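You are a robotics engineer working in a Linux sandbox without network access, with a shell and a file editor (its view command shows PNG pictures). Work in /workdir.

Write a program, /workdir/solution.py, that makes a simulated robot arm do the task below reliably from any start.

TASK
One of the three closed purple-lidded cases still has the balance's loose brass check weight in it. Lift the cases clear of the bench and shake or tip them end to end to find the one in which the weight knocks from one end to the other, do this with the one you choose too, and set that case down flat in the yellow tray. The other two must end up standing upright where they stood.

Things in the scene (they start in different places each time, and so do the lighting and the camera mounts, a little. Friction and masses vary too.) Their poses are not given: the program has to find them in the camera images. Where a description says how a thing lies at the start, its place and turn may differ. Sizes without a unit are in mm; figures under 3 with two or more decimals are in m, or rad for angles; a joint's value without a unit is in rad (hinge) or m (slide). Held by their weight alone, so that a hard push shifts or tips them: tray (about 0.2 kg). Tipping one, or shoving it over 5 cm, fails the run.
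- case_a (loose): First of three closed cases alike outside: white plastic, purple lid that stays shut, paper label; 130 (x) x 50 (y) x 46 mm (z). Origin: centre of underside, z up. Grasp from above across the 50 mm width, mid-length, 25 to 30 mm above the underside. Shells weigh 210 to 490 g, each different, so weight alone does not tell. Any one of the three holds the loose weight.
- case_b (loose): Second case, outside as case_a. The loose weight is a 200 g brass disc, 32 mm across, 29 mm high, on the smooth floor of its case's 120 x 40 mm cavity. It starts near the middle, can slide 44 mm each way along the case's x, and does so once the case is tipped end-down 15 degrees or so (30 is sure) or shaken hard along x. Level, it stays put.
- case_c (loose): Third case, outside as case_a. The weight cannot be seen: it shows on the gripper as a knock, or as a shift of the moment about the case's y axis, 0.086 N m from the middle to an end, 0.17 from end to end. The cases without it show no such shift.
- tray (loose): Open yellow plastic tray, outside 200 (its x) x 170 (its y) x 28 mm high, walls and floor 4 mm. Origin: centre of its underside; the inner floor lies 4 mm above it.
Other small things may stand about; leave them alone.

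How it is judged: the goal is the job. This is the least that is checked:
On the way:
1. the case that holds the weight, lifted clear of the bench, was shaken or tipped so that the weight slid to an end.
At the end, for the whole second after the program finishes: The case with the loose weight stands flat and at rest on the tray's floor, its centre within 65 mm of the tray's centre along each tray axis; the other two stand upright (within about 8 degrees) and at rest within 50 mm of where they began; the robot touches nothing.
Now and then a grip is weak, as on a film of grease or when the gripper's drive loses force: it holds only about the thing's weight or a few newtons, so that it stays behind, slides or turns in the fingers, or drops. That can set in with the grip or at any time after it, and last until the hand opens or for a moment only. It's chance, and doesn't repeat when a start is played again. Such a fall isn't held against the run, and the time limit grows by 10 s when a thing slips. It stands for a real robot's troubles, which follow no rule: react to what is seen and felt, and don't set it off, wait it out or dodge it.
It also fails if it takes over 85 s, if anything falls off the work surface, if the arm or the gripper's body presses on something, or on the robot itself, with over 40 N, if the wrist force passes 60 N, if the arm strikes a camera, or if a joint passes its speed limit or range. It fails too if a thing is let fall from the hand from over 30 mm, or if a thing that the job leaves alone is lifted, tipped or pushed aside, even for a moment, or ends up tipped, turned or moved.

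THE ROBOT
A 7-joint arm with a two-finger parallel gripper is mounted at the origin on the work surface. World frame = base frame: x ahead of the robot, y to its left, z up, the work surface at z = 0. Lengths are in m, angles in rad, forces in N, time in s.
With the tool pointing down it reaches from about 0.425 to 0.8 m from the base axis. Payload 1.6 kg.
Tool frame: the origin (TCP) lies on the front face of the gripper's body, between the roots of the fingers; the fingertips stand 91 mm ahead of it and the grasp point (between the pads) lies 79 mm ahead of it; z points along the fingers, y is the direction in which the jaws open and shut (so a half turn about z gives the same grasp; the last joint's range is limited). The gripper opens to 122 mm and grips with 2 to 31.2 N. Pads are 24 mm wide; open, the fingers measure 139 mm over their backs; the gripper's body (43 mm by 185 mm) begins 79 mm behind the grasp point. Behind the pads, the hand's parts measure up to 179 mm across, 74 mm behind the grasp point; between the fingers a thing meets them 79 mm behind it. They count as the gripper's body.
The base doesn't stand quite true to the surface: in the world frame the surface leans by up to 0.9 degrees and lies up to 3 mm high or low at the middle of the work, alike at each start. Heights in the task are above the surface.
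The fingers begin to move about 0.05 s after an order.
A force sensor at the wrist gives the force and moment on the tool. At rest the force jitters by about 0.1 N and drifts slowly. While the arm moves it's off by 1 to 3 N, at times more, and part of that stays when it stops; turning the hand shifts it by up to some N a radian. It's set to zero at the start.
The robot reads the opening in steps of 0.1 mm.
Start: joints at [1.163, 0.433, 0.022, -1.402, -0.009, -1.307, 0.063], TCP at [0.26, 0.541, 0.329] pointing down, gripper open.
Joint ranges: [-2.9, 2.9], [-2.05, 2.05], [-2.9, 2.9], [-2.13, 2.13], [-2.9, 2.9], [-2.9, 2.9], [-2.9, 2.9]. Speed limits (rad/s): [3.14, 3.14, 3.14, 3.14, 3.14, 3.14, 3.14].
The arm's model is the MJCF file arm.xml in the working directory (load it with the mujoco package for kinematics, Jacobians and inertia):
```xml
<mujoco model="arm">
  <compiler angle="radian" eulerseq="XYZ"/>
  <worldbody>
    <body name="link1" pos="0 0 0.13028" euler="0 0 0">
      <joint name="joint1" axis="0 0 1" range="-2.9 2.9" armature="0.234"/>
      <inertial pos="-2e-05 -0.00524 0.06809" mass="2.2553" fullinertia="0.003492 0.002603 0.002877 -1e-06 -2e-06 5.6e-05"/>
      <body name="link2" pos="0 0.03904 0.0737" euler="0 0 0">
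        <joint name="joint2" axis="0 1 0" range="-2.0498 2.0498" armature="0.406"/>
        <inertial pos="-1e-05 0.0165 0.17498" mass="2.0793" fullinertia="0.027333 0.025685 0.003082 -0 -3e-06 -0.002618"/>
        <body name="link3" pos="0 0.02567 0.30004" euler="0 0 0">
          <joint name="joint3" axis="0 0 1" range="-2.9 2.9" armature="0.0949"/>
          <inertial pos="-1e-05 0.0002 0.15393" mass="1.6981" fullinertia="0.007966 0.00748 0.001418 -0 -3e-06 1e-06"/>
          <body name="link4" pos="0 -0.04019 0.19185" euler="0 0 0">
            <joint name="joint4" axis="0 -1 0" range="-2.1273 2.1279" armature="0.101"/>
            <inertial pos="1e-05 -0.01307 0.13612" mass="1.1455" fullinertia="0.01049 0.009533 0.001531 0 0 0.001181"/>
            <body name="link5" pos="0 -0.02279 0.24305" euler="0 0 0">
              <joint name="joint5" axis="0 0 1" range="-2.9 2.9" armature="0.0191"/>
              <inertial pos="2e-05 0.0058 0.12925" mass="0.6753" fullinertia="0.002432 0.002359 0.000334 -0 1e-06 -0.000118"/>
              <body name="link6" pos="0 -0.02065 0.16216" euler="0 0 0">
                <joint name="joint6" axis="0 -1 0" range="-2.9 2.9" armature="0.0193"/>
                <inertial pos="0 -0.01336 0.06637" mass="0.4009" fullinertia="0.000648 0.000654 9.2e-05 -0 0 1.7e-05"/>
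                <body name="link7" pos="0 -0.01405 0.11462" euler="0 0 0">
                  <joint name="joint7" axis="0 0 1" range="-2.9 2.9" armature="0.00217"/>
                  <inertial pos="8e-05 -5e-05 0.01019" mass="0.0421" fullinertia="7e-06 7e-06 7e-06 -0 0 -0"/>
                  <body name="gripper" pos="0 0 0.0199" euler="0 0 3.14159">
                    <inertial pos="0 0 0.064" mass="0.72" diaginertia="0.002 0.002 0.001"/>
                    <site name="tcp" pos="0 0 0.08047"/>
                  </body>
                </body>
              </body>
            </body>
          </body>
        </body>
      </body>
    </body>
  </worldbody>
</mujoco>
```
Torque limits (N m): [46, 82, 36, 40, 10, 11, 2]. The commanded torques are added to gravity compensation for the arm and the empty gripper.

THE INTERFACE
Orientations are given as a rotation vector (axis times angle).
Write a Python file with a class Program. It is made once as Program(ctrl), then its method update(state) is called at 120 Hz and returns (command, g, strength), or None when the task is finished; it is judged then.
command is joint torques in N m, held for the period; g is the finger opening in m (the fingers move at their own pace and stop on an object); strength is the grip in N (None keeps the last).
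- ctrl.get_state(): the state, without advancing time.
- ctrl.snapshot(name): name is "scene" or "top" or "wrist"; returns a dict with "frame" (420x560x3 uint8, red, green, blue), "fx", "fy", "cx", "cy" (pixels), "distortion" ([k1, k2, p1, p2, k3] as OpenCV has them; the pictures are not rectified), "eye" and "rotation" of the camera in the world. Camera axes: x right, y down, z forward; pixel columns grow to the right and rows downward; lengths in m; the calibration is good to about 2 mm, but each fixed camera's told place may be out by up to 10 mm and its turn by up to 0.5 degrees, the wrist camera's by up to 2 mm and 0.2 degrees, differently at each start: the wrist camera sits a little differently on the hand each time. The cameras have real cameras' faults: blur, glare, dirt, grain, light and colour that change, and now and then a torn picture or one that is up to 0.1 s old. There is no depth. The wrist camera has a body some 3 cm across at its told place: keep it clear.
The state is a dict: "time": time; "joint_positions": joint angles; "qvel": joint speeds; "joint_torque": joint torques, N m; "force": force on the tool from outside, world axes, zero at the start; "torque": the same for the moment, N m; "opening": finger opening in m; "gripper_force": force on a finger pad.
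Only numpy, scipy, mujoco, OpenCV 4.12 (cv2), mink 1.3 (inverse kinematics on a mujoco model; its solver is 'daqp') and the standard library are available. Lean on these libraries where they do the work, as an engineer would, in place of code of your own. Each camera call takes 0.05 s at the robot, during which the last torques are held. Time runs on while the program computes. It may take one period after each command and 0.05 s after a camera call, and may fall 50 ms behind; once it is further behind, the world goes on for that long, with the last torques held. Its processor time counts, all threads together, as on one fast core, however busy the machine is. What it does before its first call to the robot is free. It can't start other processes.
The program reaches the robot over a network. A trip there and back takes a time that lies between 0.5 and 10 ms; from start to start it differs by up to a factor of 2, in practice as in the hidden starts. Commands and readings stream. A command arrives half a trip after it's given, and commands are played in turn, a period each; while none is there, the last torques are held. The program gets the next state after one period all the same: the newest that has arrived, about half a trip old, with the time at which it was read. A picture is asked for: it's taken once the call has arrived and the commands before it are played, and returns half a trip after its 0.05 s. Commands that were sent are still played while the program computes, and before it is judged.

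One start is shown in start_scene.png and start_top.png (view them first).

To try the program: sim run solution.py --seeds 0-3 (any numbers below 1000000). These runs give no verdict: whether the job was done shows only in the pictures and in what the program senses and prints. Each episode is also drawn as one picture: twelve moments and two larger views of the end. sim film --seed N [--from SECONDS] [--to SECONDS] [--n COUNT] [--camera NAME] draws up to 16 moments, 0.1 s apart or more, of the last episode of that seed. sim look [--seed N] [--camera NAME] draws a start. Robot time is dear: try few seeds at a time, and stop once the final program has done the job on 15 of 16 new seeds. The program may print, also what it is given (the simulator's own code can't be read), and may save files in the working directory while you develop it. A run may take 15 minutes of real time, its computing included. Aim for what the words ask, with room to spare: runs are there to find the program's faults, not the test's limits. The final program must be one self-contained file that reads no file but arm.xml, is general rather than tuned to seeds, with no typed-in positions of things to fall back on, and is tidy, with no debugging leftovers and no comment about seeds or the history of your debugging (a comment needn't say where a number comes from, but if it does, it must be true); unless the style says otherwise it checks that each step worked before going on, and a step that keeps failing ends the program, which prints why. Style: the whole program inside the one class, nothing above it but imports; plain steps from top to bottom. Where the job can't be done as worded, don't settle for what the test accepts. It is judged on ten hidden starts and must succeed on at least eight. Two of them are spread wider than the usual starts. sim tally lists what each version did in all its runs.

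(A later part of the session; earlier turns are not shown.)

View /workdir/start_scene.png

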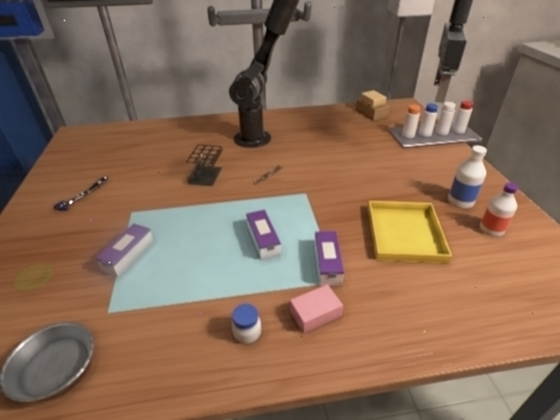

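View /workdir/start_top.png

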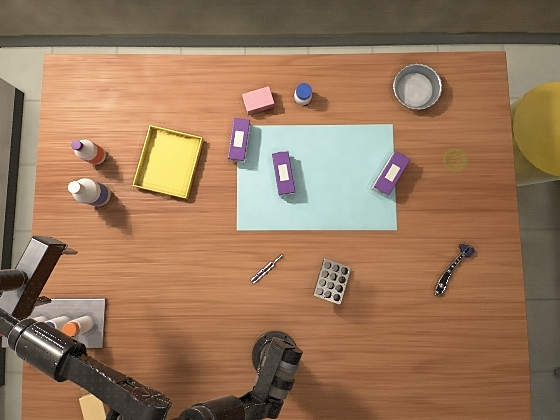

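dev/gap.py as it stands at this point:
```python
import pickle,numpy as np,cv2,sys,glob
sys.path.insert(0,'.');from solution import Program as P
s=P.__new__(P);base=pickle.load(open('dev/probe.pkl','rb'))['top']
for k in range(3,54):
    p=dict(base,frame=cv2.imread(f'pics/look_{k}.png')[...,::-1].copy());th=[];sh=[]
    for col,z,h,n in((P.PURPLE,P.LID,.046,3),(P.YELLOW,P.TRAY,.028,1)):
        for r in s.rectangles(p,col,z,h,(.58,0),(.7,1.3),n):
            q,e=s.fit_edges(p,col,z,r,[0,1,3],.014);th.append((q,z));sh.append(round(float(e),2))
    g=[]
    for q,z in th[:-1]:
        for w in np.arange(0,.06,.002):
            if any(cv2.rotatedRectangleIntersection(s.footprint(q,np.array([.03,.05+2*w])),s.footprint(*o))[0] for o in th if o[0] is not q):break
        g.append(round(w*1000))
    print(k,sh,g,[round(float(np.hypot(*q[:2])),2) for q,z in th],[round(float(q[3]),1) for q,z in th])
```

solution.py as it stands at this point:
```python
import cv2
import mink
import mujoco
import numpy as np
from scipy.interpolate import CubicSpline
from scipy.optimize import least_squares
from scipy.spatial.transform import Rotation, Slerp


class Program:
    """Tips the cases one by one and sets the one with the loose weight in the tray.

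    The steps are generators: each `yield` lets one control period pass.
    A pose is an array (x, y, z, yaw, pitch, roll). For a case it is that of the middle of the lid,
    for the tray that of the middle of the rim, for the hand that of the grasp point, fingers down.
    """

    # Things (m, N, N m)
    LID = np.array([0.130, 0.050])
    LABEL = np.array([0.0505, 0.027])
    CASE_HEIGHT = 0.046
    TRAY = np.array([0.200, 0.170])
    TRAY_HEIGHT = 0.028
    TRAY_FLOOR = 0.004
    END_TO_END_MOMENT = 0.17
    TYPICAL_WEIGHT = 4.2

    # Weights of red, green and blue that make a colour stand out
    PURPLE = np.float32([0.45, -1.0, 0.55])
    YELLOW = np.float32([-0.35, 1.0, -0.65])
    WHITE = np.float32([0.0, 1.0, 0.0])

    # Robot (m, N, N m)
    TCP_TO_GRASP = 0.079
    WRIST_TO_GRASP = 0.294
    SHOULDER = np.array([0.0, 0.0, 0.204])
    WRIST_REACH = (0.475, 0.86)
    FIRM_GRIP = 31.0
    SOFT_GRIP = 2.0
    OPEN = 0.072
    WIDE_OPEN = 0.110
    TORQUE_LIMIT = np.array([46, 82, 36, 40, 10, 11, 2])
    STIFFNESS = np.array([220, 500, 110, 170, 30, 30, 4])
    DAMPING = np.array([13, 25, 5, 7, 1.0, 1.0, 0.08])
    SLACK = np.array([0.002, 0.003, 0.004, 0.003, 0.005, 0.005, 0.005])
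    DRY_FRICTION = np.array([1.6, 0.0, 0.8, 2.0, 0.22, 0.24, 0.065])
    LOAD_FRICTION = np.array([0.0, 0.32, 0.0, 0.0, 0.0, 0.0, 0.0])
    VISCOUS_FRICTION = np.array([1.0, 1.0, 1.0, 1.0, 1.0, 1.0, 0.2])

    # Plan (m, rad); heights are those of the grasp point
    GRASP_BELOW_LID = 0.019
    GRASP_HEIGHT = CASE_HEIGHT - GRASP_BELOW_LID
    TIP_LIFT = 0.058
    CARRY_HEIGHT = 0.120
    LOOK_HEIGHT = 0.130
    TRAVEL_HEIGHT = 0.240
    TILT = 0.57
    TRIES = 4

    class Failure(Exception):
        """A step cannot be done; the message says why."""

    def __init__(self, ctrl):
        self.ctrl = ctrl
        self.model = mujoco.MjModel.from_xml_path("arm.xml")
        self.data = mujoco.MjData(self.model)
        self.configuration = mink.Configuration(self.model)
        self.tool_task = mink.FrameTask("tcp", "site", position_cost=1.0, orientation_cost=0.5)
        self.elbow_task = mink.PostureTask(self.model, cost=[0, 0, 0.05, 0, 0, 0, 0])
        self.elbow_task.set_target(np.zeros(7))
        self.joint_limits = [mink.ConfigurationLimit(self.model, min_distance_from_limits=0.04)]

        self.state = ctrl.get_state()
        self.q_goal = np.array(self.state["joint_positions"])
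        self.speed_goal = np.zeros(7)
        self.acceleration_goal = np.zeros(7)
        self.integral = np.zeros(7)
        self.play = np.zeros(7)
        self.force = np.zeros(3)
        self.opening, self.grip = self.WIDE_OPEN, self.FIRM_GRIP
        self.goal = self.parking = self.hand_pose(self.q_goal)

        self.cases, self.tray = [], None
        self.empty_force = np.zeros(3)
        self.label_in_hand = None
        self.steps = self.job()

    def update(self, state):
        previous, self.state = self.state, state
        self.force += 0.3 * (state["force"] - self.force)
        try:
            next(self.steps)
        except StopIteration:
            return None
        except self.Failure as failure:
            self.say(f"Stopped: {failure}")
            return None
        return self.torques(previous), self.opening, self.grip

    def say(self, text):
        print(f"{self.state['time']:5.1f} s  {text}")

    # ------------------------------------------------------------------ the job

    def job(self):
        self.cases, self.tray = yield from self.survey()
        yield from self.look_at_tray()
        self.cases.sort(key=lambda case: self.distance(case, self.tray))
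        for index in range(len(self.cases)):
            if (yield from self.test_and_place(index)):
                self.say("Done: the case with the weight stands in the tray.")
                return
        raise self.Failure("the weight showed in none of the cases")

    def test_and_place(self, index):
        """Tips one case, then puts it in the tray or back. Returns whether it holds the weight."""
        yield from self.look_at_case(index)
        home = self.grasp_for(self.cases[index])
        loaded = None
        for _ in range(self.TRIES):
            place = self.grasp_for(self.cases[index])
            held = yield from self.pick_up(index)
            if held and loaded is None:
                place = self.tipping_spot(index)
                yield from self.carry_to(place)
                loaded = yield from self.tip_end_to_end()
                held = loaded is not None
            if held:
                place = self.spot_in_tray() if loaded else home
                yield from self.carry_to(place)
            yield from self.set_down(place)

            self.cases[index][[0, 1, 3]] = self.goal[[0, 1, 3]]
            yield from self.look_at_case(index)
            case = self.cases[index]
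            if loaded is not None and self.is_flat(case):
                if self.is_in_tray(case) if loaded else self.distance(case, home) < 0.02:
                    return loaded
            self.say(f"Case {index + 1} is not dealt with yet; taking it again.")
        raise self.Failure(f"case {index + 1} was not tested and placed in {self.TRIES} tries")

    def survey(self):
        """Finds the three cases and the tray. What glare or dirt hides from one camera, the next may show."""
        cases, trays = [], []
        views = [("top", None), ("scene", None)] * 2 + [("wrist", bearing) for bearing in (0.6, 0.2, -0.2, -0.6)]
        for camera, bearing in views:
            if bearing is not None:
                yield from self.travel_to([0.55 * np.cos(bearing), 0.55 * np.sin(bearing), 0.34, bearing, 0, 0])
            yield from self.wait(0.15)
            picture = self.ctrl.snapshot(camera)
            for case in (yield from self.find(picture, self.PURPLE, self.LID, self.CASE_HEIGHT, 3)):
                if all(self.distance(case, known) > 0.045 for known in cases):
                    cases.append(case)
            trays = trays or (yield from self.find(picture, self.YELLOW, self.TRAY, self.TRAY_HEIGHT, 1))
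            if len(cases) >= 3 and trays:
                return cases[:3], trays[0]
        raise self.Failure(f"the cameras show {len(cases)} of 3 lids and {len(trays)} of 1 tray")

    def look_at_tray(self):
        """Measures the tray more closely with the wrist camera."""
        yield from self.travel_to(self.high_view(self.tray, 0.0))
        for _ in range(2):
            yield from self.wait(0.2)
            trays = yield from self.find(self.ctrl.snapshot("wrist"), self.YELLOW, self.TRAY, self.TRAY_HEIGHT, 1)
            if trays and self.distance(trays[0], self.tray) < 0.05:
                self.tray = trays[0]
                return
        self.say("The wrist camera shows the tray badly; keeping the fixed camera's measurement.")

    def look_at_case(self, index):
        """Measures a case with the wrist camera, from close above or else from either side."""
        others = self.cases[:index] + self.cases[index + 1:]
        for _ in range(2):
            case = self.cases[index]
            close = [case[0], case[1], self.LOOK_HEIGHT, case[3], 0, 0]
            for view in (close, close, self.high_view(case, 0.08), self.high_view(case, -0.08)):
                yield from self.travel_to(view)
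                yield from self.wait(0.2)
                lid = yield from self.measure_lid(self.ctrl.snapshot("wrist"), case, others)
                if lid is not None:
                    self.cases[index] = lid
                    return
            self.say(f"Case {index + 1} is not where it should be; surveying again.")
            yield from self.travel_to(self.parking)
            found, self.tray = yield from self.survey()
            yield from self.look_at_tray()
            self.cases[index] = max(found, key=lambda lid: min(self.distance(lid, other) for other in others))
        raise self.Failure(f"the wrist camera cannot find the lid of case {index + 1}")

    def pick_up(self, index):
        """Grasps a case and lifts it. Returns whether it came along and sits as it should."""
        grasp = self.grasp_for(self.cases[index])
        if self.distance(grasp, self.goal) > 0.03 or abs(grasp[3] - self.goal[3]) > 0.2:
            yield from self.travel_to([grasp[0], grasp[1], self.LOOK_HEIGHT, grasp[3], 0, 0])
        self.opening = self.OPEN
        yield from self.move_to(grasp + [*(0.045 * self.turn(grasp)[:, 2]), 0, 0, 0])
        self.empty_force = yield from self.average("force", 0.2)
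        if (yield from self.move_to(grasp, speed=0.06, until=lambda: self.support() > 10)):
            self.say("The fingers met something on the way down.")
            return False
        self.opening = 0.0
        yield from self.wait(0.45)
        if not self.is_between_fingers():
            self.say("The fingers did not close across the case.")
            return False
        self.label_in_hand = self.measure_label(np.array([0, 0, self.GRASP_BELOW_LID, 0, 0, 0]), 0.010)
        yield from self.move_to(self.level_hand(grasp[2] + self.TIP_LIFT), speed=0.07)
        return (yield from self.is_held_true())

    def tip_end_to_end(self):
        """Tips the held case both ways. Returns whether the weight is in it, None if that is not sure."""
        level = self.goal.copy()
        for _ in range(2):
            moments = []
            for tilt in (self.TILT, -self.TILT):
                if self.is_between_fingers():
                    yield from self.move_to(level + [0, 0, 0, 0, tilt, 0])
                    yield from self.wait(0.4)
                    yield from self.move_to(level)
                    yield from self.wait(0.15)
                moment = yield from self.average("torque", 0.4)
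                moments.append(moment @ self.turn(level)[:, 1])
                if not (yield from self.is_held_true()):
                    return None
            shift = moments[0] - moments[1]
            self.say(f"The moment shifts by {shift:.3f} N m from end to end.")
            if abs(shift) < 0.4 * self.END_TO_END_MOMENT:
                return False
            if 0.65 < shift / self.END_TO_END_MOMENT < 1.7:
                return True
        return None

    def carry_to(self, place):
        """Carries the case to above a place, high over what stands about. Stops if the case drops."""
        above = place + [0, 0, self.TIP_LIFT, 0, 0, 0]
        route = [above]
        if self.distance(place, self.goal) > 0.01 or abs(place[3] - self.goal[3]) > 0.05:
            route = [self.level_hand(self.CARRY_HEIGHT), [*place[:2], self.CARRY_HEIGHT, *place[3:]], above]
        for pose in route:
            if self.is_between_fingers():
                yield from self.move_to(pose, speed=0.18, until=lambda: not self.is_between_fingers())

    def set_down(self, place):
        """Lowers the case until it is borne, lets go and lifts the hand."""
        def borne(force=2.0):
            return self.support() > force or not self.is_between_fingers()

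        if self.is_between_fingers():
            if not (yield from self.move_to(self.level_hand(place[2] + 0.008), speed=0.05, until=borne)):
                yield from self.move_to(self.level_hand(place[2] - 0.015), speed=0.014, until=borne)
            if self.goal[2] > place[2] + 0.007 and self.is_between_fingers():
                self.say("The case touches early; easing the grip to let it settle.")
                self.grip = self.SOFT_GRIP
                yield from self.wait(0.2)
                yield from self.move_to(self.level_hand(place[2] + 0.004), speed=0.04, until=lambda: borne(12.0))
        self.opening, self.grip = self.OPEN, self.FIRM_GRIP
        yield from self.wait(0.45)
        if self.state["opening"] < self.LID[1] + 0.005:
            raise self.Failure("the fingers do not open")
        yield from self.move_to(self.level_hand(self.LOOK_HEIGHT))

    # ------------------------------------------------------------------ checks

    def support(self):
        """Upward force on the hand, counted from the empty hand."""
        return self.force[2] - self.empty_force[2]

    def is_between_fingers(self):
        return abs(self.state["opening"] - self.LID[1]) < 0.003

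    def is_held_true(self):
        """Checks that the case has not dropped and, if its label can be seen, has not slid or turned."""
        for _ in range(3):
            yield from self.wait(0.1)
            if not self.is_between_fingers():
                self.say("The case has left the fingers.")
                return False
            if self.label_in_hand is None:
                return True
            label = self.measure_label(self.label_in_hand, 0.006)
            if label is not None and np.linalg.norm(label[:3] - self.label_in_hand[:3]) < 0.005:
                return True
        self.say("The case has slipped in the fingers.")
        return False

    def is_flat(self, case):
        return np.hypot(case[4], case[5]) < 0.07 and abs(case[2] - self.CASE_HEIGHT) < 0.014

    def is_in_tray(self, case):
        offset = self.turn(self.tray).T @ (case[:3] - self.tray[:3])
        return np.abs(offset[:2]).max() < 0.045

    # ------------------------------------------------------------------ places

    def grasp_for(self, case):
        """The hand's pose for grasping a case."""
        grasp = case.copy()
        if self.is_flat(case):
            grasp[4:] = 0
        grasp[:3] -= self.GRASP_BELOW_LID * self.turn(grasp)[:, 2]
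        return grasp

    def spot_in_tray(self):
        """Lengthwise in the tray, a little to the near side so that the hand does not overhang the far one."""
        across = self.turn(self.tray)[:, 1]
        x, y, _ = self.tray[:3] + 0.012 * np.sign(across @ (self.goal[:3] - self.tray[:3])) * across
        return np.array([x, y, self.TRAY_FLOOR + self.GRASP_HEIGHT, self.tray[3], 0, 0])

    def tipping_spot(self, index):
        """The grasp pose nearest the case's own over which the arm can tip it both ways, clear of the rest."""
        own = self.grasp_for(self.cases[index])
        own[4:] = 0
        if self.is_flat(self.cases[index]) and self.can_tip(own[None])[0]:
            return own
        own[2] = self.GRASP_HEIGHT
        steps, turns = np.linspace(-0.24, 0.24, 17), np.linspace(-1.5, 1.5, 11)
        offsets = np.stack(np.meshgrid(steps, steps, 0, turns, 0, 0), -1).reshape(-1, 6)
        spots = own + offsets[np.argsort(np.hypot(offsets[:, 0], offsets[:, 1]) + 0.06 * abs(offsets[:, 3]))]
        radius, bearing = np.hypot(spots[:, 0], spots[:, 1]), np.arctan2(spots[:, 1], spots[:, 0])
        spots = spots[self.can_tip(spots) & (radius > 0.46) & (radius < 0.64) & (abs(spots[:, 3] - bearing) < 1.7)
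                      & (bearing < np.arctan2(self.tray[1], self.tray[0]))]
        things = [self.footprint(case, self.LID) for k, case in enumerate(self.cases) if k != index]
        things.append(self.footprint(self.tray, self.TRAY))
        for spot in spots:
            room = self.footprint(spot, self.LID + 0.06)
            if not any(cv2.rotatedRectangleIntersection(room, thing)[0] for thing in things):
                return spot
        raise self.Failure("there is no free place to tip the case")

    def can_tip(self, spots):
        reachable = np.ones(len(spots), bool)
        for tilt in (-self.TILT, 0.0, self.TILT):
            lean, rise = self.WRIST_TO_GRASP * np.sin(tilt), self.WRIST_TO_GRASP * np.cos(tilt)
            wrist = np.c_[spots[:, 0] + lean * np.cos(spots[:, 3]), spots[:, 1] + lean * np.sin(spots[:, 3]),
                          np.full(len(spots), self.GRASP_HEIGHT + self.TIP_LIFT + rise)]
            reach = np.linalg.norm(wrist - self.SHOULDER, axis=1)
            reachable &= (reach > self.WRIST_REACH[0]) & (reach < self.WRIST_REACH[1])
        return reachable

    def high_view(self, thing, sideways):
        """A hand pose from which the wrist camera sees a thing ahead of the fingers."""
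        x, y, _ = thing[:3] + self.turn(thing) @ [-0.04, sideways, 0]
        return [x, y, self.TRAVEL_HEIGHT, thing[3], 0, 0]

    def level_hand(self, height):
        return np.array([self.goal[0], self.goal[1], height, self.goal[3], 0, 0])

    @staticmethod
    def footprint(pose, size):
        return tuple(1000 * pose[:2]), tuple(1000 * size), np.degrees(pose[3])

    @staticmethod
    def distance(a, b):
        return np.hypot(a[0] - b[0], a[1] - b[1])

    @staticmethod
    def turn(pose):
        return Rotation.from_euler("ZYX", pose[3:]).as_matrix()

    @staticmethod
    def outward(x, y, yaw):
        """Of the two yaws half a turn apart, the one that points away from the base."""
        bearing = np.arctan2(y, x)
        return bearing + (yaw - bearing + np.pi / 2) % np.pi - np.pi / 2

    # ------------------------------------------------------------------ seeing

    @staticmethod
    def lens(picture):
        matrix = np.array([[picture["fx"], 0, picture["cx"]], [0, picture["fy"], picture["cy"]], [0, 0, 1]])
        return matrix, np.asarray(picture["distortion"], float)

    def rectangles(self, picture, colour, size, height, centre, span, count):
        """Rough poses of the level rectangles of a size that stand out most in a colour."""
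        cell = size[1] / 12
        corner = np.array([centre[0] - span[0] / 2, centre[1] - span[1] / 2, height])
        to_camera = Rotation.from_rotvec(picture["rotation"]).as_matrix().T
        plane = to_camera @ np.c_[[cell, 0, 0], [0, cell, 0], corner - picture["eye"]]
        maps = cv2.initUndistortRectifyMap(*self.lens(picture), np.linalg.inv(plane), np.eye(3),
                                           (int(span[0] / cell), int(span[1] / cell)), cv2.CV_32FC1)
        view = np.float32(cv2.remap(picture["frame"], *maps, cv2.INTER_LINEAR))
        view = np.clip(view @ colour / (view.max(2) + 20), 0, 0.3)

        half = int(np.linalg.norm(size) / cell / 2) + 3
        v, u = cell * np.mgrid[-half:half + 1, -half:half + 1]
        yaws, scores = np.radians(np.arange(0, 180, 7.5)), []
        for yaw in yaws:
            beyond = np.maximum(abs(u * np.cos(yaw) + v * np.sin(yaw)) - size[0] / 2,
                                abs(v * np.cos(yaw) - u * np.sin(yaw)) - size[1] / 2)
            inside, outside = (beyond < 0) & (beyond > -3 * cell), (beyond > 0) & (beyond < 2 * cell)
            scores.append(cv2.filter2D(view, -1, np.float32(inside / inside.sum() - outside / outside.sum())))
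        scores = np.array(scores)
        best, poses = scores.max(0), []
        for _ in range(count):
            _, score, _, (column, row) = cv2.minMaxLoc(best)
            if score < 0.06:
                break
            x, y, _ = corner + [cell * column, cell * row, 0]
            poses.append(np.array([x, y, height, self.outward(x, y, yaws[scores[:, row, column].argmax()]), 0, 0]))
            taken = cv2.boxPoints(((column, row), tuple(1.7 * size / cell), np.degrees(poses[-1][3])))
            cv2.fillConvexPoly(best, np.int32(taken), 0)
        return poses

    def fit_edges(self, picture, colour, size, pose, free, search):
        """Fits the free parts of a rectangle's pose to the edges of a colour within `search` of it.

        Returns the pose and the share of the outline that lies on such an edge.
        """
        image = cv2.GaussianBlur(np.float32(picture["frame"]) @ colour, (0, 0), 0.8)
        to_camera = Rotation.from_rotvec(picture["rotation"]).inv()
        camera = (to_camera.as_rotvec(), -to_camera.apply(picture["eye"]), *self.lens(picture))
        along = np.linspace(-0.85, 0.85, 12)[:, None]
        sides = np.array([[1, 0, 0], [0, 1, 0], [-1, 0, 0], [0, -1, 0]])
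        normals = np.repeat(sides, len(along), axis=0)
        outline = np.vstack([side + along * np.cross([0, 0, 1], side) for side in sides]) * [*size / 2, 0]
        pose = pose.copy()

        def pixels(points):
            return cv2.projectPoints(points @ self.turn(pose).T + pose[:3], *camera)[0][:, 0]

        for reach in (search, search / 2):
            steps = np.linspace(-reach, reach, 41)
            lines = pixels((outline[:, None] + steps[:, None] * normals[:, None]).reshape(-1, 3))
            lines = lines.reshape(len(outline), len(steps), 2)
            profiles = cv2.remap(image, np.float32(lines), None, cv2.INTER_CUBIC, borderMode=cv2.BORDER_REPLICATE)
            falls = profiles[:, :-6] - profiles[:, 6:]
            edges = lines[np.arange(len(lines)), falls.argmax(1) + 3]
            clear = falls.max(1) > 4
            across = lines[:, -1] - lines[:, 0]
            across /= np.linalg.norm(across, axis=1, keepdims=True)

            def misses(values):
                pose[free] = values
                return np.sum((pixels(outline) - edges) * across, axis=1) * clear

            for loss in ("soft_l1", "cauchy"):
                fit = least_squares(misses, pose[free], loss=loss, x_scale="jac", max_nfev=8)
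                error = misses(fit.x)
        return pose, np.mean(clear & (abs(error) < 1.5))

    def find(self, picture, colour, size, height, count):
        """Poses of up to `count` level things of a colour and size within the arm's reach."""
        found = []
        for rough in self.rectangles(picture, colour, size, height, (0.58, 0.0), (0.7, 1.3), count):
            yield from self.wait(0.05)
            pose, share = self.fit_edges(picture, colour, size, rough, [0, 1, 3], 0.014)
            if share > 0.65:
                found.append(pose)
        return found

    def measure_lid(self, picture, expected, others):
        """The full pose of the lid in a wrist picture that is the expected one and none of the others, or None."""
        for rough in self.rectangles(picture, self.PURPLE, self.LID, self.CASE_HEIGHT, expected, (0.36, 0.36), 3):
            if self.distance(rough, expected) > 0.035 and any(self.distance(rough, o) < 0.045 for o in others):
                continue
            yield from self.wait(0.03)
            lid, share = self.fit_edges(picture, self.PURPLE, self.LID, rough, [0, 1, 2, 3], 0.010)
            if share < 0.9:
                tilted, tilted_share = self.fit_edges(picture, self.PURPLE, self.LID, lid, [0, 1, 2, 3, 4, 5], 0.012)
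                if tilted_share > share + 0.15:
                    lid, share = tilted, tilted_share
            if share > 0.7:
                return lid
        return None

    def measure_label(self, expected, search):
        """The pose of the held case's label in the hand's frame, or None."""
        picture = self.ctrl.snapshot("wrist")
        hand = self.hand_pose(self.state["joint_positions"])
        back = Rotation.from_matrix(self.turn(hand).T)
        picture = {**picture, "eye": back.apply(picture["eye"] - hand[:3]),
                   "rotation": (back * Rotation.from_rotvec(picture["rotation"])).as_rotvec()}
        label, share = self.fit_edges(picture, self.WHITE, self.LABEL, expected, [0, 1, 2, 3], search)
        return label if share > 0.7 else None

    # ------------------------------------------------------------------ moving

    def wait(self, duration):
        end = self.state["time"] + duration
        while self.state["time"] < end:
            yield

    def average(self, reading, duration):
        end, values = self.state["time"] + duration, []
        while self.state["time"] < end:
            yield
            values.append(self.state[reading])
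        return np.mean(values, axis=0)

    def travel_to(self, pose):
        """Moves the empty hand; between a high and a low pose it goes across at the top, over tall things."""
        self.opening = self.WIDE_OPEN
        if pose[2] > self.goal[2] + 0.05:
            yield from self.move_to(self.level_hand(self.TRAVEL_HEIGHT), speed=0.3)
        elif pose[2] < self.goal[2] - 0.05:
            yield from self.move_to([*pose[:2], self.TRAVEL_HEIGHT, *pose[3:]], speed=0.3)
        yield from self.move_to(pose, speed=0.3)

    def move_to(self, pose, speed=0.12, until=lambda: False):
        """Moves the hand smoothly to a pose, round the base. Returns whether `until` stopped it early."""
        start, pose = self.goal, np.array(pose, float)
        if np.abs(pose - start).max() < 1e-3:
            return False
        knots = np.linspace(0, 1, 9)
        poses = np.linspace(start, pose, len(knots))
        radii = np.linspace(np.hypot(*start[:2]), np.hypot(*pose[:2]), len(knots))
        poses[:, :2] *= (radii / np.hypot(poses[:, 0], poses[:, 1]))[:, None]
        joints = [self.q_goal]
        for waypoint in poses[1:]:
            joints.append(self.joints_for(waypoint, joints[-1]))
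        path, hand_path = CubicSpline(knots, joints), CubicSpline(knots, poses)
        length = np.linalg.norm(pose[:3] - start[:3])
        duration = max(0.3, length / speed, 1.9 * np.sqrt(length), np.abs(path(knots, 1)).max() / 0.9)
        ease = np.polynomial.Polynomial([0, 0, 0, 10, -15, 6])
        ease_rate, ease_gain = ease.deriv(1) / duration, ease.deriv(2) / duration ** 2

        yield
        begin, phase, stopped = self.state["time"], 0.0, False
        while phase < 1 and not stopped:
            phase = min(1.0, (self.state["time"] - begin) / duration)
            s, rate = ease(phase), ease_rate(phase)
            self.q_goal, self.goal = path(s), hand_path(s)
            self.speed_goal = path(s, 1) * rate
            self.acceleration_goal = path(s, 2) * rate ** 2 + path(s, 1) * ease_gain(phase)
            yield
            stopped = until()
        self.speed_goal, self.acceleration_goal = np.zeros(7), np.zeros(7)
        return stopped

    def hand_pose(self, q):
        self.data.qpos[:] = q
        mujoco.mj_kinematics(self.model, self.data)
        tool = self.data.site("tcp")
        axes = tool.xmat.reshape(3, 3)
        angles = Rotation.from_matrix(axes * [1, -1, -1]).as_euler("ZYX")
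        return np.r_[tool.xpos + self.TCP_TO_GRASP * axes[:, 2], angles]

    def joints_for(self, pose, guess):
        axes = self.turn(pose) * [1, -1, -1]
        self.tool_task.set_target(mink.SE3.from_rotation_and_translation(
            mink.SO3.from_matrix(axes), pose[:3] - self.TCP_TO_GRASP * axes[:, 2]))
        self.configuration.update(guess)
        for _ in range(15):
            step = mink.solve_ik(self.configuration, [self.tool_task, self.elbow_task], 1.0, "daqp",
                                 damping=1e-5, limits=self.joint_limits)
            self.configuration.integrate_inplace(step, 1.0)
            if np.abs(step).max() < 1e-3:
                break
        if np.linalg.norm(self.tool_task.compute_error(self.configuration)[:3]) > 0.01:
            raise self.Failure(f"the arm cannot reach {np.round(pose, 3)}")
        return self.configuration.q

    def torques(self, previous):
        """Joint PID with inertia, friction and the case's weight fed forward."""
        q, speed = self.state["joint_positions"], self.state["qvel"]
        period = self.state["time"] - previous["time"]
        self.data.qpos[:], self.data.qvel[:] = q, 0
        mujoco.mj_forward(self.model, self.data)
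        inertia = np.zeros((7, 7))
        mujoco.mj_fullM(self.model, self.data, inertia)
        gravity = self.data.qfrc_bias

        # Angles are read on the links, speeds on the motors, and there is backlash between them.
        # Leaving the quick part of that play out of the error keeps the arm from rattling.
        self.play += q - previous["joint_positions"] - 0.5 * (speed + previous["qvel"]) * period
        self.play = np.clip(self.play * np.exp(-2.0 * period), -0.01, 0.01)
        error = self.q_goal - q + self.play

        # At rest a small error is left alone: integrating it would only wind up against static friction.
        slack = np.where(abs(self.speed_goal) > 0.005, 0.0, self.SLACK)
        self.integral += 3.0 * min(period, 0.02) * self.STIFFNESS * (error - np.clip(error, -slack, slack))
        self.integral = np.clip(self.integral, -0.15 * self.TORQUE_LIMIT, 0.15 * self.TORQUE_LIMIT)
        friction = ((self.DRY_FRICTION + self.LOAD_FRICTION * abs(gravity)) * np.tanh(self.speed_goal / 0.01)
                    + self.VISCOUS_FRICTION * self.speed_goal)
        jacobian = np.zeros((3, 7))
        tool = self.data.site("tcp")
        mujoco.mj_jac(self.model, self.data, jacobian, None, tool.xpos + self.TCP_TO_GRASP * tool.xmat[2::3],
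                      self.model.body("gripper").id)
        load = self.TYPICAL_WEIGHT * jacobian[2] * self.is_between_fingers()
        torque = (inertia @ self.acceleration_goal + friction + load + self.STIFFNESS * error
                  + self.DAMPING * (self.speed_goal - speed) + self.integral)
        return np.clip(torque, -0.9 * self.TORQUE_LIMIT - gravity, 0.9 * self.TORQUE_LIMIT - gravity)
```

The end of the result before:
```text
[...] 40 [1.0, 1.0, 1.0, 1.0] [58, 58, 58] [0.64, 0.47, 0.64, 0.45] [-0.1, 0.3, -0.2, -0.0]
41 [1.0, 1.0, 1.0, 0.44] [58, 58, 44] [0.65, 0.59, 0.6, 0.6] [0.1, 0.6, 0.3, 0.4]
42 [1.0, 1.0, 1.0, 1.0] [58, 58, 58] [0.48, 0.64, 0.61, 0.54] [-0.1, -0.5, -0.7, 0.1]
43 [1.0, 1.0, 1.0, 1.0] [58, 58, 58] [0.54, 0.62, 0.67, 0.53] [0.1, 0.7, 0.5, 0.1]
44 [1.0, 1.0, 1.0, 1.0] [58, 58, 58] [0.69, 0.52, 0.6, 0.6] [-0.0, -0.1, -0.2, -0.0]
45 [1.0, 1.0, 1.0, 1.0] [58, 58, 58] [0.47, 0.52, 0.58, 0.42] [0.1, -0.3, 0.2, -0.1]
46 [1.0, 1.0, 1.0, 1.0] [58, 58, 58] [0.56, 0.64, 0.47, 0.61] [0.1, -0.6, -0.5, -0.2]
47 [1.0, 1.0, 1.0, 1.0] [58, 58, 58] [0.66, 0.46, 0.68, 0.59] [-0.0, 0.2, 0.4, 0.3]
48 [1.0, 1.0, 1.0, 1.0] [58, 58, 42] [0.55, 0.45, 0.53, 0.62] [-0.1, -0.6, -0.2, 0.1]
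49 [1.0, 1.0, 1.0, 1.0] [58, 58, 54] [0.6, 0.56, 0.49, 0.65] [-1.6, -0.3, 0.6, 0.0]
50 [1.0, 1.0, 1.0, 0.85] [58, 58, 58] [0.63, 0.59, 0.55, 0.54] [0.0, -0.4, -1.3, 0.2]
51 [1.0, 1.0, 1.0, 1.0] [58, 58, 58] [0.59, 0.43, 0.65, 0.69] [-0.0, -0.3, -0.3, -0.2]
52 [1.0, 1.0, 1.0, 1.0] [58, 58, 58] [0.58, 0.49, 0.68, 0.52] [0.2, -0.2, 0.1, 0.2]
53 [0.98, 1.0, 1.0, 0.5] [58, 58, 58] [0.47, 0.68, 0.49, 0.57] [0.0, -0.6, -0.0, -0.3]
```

```bash
cd /workdir; export OMP_NUM_THREADS=1 OPENBLAS_NUM_THREADS=1; python - <<'E'
s=open('solution.py').read()
def rep(a,b):
    global s
    assert a in s,a
    s=s.replace(a,b)
rep("cell = size[1] / 12","cell = min(size[1] / 12, 0.006)")
rep("    OPEN = 0.072\n","    SHUT = 0.040  # only a little under the case's width, so that the fingers do not flick a slipping case\n    OPEN = 0.076\n")
rep("self.opening = 0.0\n","self.opening = self.SHUT\n")
rep('''        if not self.is_between_fingers():
            self.say("The fingers did not''','''        if abs(self.state["opening"] - self.LID[1]) > 0.003:
            self.say("The fingers did not''')
rep('''        return abs(self.state["opening"] - self.LID[1]) < 0.003''','''        return self.opening == self.SHUT and self.SHUT + 0.004 < self.state["opening"] < self.OPEN - 0.006''')
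a=s.index("        def borne(");b=s.index("        self.opening, self.grip = self.OPEN, self.FIRM_GRIP\n        yield from self.wait(0.45)")
s=s[:a]+'''        if not (yield from self.lower_to(place[2] + 0.008, speed=0.05, force=4.0)):
            yield from self.lower_to(place[2] - 0.012, speed=0.013, force=2.0)
        if self.is_between_fingers() and self.goal[2] > place[2] + 0.007:
            self.say("The case touches early; easing the grip to let it settle.")
            self.grip = self.SOFT_GRIP
            yield from self.wait(0.2)
            yield from self.lower_to(place[2] + 0.004, speed=0.04, force=12.0)
'''+s[b:]
rep('''    # ------------------------------------------------------------------ checks
''','''    def lower_to(self, height, speed, force):
        """Lowers the held case. Returns whether it came to rest on something, or dropped, on the way."""
        for _ in range(self.TRIES):
            if not self.is_between_fingers():
                return True
            if not (yield from self.move_to(self.level_hand(height), speed,
                                            until=lambda: self.support() > force or not self.is_between_fingers())):
                return False
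            resting_force = yield from self.average("force", 0.15)
            if resting_force[2] - self.empty_force[2] > -0.7:
                return True
        return False

    # ------------------------------------------------------------------ checks
''')
rep('''        offset = self.turn(self.tray).T @ (case[:3] - self.tray[:3])
        return np.abs(offset[:2]).max() < 0.045''','''        corners = cv2.boxPoints(self.footprint(case, self.LID)) / 1000
        return np.all(abs((corners - self.tray[:2]) @ self.turn(self.tray)[:2, :2]) < self.TRAY / 2)''')
rep("self.distance(case, home) < 0.02:","self.distance(case, home) < 0.025:")
rep('''    def outward(x, y, yaw):
        """Of the two yaws half a turn apart, the one that points away from the base."""
        bearing = np.arctan2(y, x)
        return bearing + (yaw - bearing + np.pi / 2) % np.pi - np.pi / 2''','''    def outward(x, y, yaw, preferred=None):
        """Of the two yaws half a turn apart, the one that points away from the base; in doubt, the preferred."""
        middle = np.arctan2(y, x)
        if preferred is not None:
            middle += np.clip(preferred - middle, -0.4, 0.4)
        return middle + (yaw - middle + np.pi / 2) % np.pi - np.pi / 2''')
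rep('''            yield from self.wait(0.03)
''','''            rough[3] = self.outward(*rough[:2], rough[3], preferred=expected[3])
            yield from self.wait(0.03)
''')
open('solution.py','w').write(s)
E
python dev/gap.py | grep -v "\[1.0, 1.0, 1.0, 1.0\]"
sed -i 's/gg<.04 and/gg<.045 and/; s/4000\*(s.gs/10000*(s.gs/' dev/bed.py
python dev/bed.py 100-259 slip > dev/out.txt; grep -c " ok .*hit" dev/out.txt; grep -v " ok " dev/out.txt; grep -E "F=[2-9][0-9]|t=[89][0-9]" dev/out.txt
python -c "
import cv2,numpy as np
cv2.imwrite('dev/m.png',np.hstack([cv2.imread(f'pics/look_{k}.png') for k in (33,35,41)]))"
```

View /workdir/dev/m.png

```text
4 [0.6] [] [0.56] [-0.2]
21 [1.0, 1.0, 1.0, 0.52] [58, 58, 58] [0.49, 0.63, 0.64, 0.54] [0.1, 0.5, -0.5, 0.2]
26 [1.0, 1.0, 1.0, 0.92] [58, 58, 40] [0.56, 0.58, 0.66, 0.6] [0.0, 0.3, -0.1, -0.3]
30 [1.0, 1.0, 1.0, 0.98] [58, 58, 58] [0.66, 0.44, 0.69, 0.63] [-0.2, -0.5, 0.2, -0.2]
33 [1.0, 1.0, 1.0] [58, 58] [0.65, 0.54, 0.62] [-0.0, 0.2, 0.2]
35 [0.96, 1.0, 0.65, 1.0] [58, 58, 58] [0.7, 0.62, 0.71, 0.59] [-1.6, 0.6, -0.1, 0.3]
36 [1.0, 1.0, 1.0, 0.98] [58, 58, 58] [0.5, 0.51, 0.66, 0.68] [0.6, 0.2, 0.8, -0.1]
41 [1.0, 1.0, 1.0, 0.42] [58, 58, 44] [0.65, 0.59, 0.6, 0.6] [0.1, 0.6, 0.3, 0.4]
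50 [1.0, 1.0, 1.0, 0.92] [58, 58, 58] [0.63, 0.59, 0.55, 0.54] [0.0, -0.4, -1.3, 0.2]
53 [0.98, 1.0, 1.0, 0.48] [58, 58, 58] [0.47, 0.68, 0.49, 0.57] [0.0, -0.6, -0.0, -0.2]
128
198 FAIL ['E[0.625 0.057 0.025] up[-0. -1.  0.]', 'W[ 0.096 -0.707 -0.   ] up[0. 0. 1.]'] t=35 F=5 v=1.7 lag1 {'grip': 1.0, 't': 8.27, 'dur': 1000.0, 'k': 1.08, 'hit': 1.0}
 21.9 s  The case has left the fingers.
 25.8 s  Case 1 is not where it should be; surveying again.
 34.7 s  Stopped: the cameras show 2 of 3 lids and 1 of 1 tray

247 FAIL ['W[ 0.076 -0.11  -0.   ] up[0. 0. 1.]'] t=35 F=7 v=1.7 lag2 {'grip': 1.0, 't': 8.21, 'dur': 1000.0, 'k': 1.07, 'hit': 1.0}
 12.9 s  The moment shifts by 0.185 N m from end to end.
 15.5 s  The case touches early; easing the grip to let it settle.
 16.9 s  Case 1 is not dealt with yet; taking it again.
 19.4 s  The fingers did not close across the case.
 22.9 s  Case 1 is not dealt with yet; taking it again.
 24.9 s  The fingers did not close across the case.
 28.5 s  Case 1 is not dealt with yet; taking it again.
 30.4 s  The fingers did not close across the case.
 34.0 s  Case 1 is not dealt with yet; taking it again.
 34.0 s  Stopped: case 1 was not tested and placed in 4 tries

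140 ok t=53 F=21 v=1.9 lag3 {'grip': 2.0, 't': 8.16, 'dur': 1000.0, 'k': 0.79, 'hit': 1.0}
196 ok t=82 F=9 v=1.8 lag2 {'grip': 1.0, 't': 7.38, 'dur': 1000.0, 'k': 1.26, 'hit': 1.0}
241 ok t=90 F=11 v=1.8 lag2 {'grip': 2.0, 't': 3.11, 'dur': 1000.0, 'k': 1.05, 'hit': 1.0}
```

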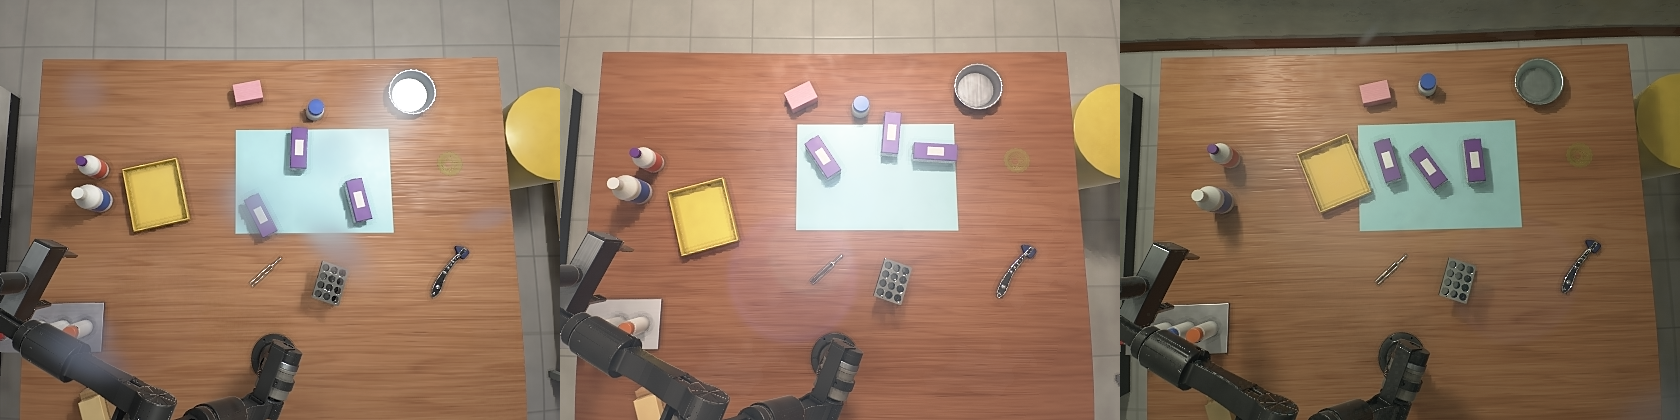

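```bash
cd /workdir; export OMP_NUM_THREADS=1 OPENBLAS_NUM_THREADS=1; python - <<'E'
s=open('solution.py').read()
def rep(a,b):
    global s
    assert a in s,a
    s=s.replace(a,b)
rep('''        view = np.float32(cv2.remap(picture["frame"], *maps, cv2.INTER_LINEAR))
        view = np.clip(view @ colour / (view.max(2) + 20), 0, 0.3)
''','''        view = cv2.remap(picture["frame"], *maps, cv2.INTER_LINEAR)
        view = np.clip(self.without_shading(view) @ colour, -10, 50)
''')
rep("score < 0.06","score < 8")
rep('''    @staticmethod
    def lens(''','''    @staticmethod
    def without_shading(frame):
        red, green, blue = cv2.split(np.float32(frame))
        return frame * (200 / (cv2.max(cv2.max(red, green), blue) + 20))[..., None]

    @staticmethod
    def lens(''')
a=s.index("    def find(self");b=s.index("    def measure_lid")
s=s[:a]+'''    def find_lids(self, picture):
        """Poses of up to three level lids within the arm's reach."""
        lids = []
        for rough in self.rectangles(picture, self.PURPLE, self.LID, self.CASE_HEIGHT, *self.WORKSPACE, 6):
            yield from self.wait(0.03)
            lid, share = self.fit_edges(picture, self.PURPLE, self.LID, rough, [0, 1, 3], 0.012)
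            if share > 0.7:
                lids.append(lid)
            if len(lids) == 3:
                break
        return lids

    def find_tray(self, picture):
        """Pose of the tray, or None."""
        for rough in self.rectangles(picture, self.YELLOW, self.TRAY, self.TRAY_HEIGHT, *self.WORKSPACE, 2):
            yield from self.wait(0.03)
            unshaded = {**picture, "frame": self.without_shading(picture["frame"])}
            tray, share = self.fit_edges(unshaded, self.YELLOW, self.TRAY, rough, [0, 1, 3], 0.014)
            if share > 0.6:
                return tray
        return None

'''+s[b:]
rep("    FIRM_GRIP =","    WORKSPACE = ((0.58, 0.0), (0.7, 1.3))  # middle and extent of the area searched for things\n    FIRM_GRIP =")
rep("cases, trays = [], []","cases, tray = [], None")
rep("self.find(picture, self.PURPLE, self.LID, self.CASE_HEIGHT, 3)","self.find_lids(picture)")
rep('''            trays = trays or (yield from self.find(picture, self.YELLOW, self.TRAY, self.TRAY_HEIGHT, 1))
            if len(cases) >= 3 and trays:
                return cases[:3], trays[0]
        raise self.Failure(f"the cameras show {len(cases)} of 3 lids and {len(trays)} of 1 tray")''','''            if tray is None:
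                tray = yield from self.find_tray(picture)
            if len(cases) >= 3 and tray is not None:
                return cases[:3], tray
        raise self.Failure("no camera shows the tray" if tray is None else f"only {len(cases)} lids are to be seen")''')
rep('''            trays = yield from self.find(self.ctrl.snapshot("wrist"), self.YELLOW, self.TRAY, self.TRAY_HEIGHT, 1)
            if trays and self.distance(trays[0], self.tray) < 0.05:
                self.tray = trays[0]''','''            tray = yield from self.find_tray(self.ctrl.snapshot("wrist"))
            if tray is not None and self.distance(tray, self.tray) < 0.05:
                self.tray = tray''')
rep(".max() / 0.9)",".max() / 1.0)")
open('solution.py','w').write(s)
E
cat > dev/g.py <<'E'
import pickle,numpy as np,cv2,sys
sys.path.insert(0,'.');from solution import Program as P
class Q(P):
    def __init__(s): s.sh=[]
    def wait(s,t): yield
    def fit_edges(s,*a):
        r=super().fit_edges(*a);s.sh.append(round(float(r[1]),2));return r
def ex(g):
    try:
        while 1: next(g)
    except StopIteration as e: return e.value
base=pickle.load(open('dev/probe.pkl','rb'))
ps=[dict(base['top'],frame=cv2.imread(f'pics/look_{k}.png')[...,::-1].copy()) for k in range(3,54)]+[base['scene']]+pickle.load(open('dev/r1.pkl','rb'))[1][:8]
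for k,p in enumerate(ps):
    s=Q();l=ex(s.find_lids(p));t=ex(s.find_tray(p))
    if min(s.sh+[1])<.9 or len(l)<3: print(k+3,len(l),None if t is None else t.round(3),s.sh)
E
python dev/g.py; python dev/bed.py 241-241 slip -v;python dev/bed.py 196-196 slip -v
```

```text
4 0 [ 0.445  0.337  0.028 -0.205  0.     0.   ] [0.71]
5 3 [0.498 0.378 0.028 0.33  0.    0.   ] [1.0, 1.0, 1.0, 0.85]
7 3 [ 0.629  0.334  0.028 -0.402  0.     0.   ] [1.0, 1.0, 1.0, 0.75]
9 3 [0.519 0.27  0.028 0.224 0.    0.   ] [1.0, 1.0, 1.0, 0.88]
10 3 [0.535 0.286 0.028 0.24  0.    0.   ] [1.0, 1.0, 1.0, 0.88]
15 3 [ 0.438  0.233  0.028 -0.061  0.     0.   ] [1.0, 1.0, 1.0, 0.85]
18 3 [0.426 0.303 0.028 0.099 0.    0.   ] [1.0, 1.0, 1.0, 0.85]
20 3 [0.462 0.281 0.028 0.05  0.    0.   ] [1.0, 1.0, 1.0, 0.88]
25 3 [0.513 0.272 0.028 0.362 0.    0.   ] [1.0, 1.0, 1.0, 0.65]
26 3 [ 0.482  0.359  0.028 -0.234  0.     0.   ] [1.0, 1.0, 1.0, 0.75]
30 3 [ 0.486  0.402  0.028 -0.204  0.     0.   ] [1.0, 0.98, 1.0, 0.75]
33 2 [0.498 0.362 0.028 0.214 0.    0.   ] [1.0, 1.0, 0.4, 0.35, 0.35, 0.0, 1.0]
34 3 [ 0.542  0.243  0.028 -0.132  0.     0.   ] [1.0, 1.0, 1.0, 0.88]
35 2 None [0.96, 1.0, 0.62, 0.19, 0.0, 0.58]
38 3 [ 0.381  0.383  0.028 -0.139  0.     0.   ] [1.0, 1.0, 1.0, 0.81]
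39 3 [ 0.471  0.204  0.028 -0.12   0.     0.   ] [1.0, 1.0, 1.0, 0.88]
41 3 None [1.0, 1.0, 1.0, 0.52]
44 3 [ 0.476  0.374  0.028 -0.063  0.     0.   ] [1.0, 1.0, 1.0, 0.75]
45 3 [ 0.37   0.195  0.028 -0.16   0.     0.   ] [1.0, 1.0, 1.0, 0.85]
48 3 [0.601 0.177 0.028 0.098 0.    0.   ] [1.0, 1.0, 1.0, 0.83]
49 3 [0.569 0.307 0.028 0.052 0.    0.   ] [1.0, 1.0, 1.0, 0.88]
52 3 [0.471 0.228 0.028 0.251 0.    0.   ] [1.0, 1.0, 1.0, 0.88]
53 3 None [0.98, 1.0, 1.0, 0.46]
54 2 None [0.92, 0.77, 0.56, 0.33, 0.31, 0.29, 0.46]
55 0 [ 0.431  0.369  0.028 -0.22   0.     0.   ] [0.67]
56 0 None [0.35, 0.0, 0.0, 0.0, 0.06, 0.0, 0.5]
57 0 [ 0.433  0.373  0.028 -0.21   0.     0.   ] [0.31, 0.71]
58 0 None [0.33, 0.0, 0.0, 0.0, 0.0, 0.0, 0.54]
59 0 [ 0.442  0.371  0.028 -0.21   0.     0.   ] [0.52, 0.35, 0.65]
60 1 [ 0.443  0.37   0.028 -0.216  0.     0.   ] [0.9, 0.4, 0.35, 0.33, 0.35, 0.17, 0.67]
61 3 None [1.0, 0.92, 0.96, 0.21]
62 0 None [0.21, 0.54, 0.02]
241 ok t=86 F=14 v=1.9 lag2 {'grip': 2.0, 't': 3.11, 'dur': 1000.0, 'k': 1.05, 'hit': 1.0}
 20.5 s  The moment shifts by -0.009 N m from end to end.
 32.4 s  The case has slipped in the fingers.
 34.6 s  Case 2 is not dealt with yet; taking it again.
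 48.9 s  The moment shifts by -0.010 N m from end to end.
 77.4 s  The moment shifts by 0.141 N m from end to end.
 85.1 s  Done: the case with the weight stands in the tray.

196 ok t=79 F=9 v=1.9 lag2 {'grip': 1.0, 't': 7.38, 'dur': 1000.0, 'k': 1.26, 'hit': 1.0}
 15.1 s  The case has slipped in the fingers.
 18.3 s  Case 1 is not dealt with yet; taking it again.
 29.0 s  The moment shifts by -0.004 N m from end to end.
 55.2 s  The moment shifts by -0.005 N m from end to end.
 70.4 s  The moment shifts by 0.131 N m from end to end.
 78.3 s  Done: the case with the weight stands in the tray.
```

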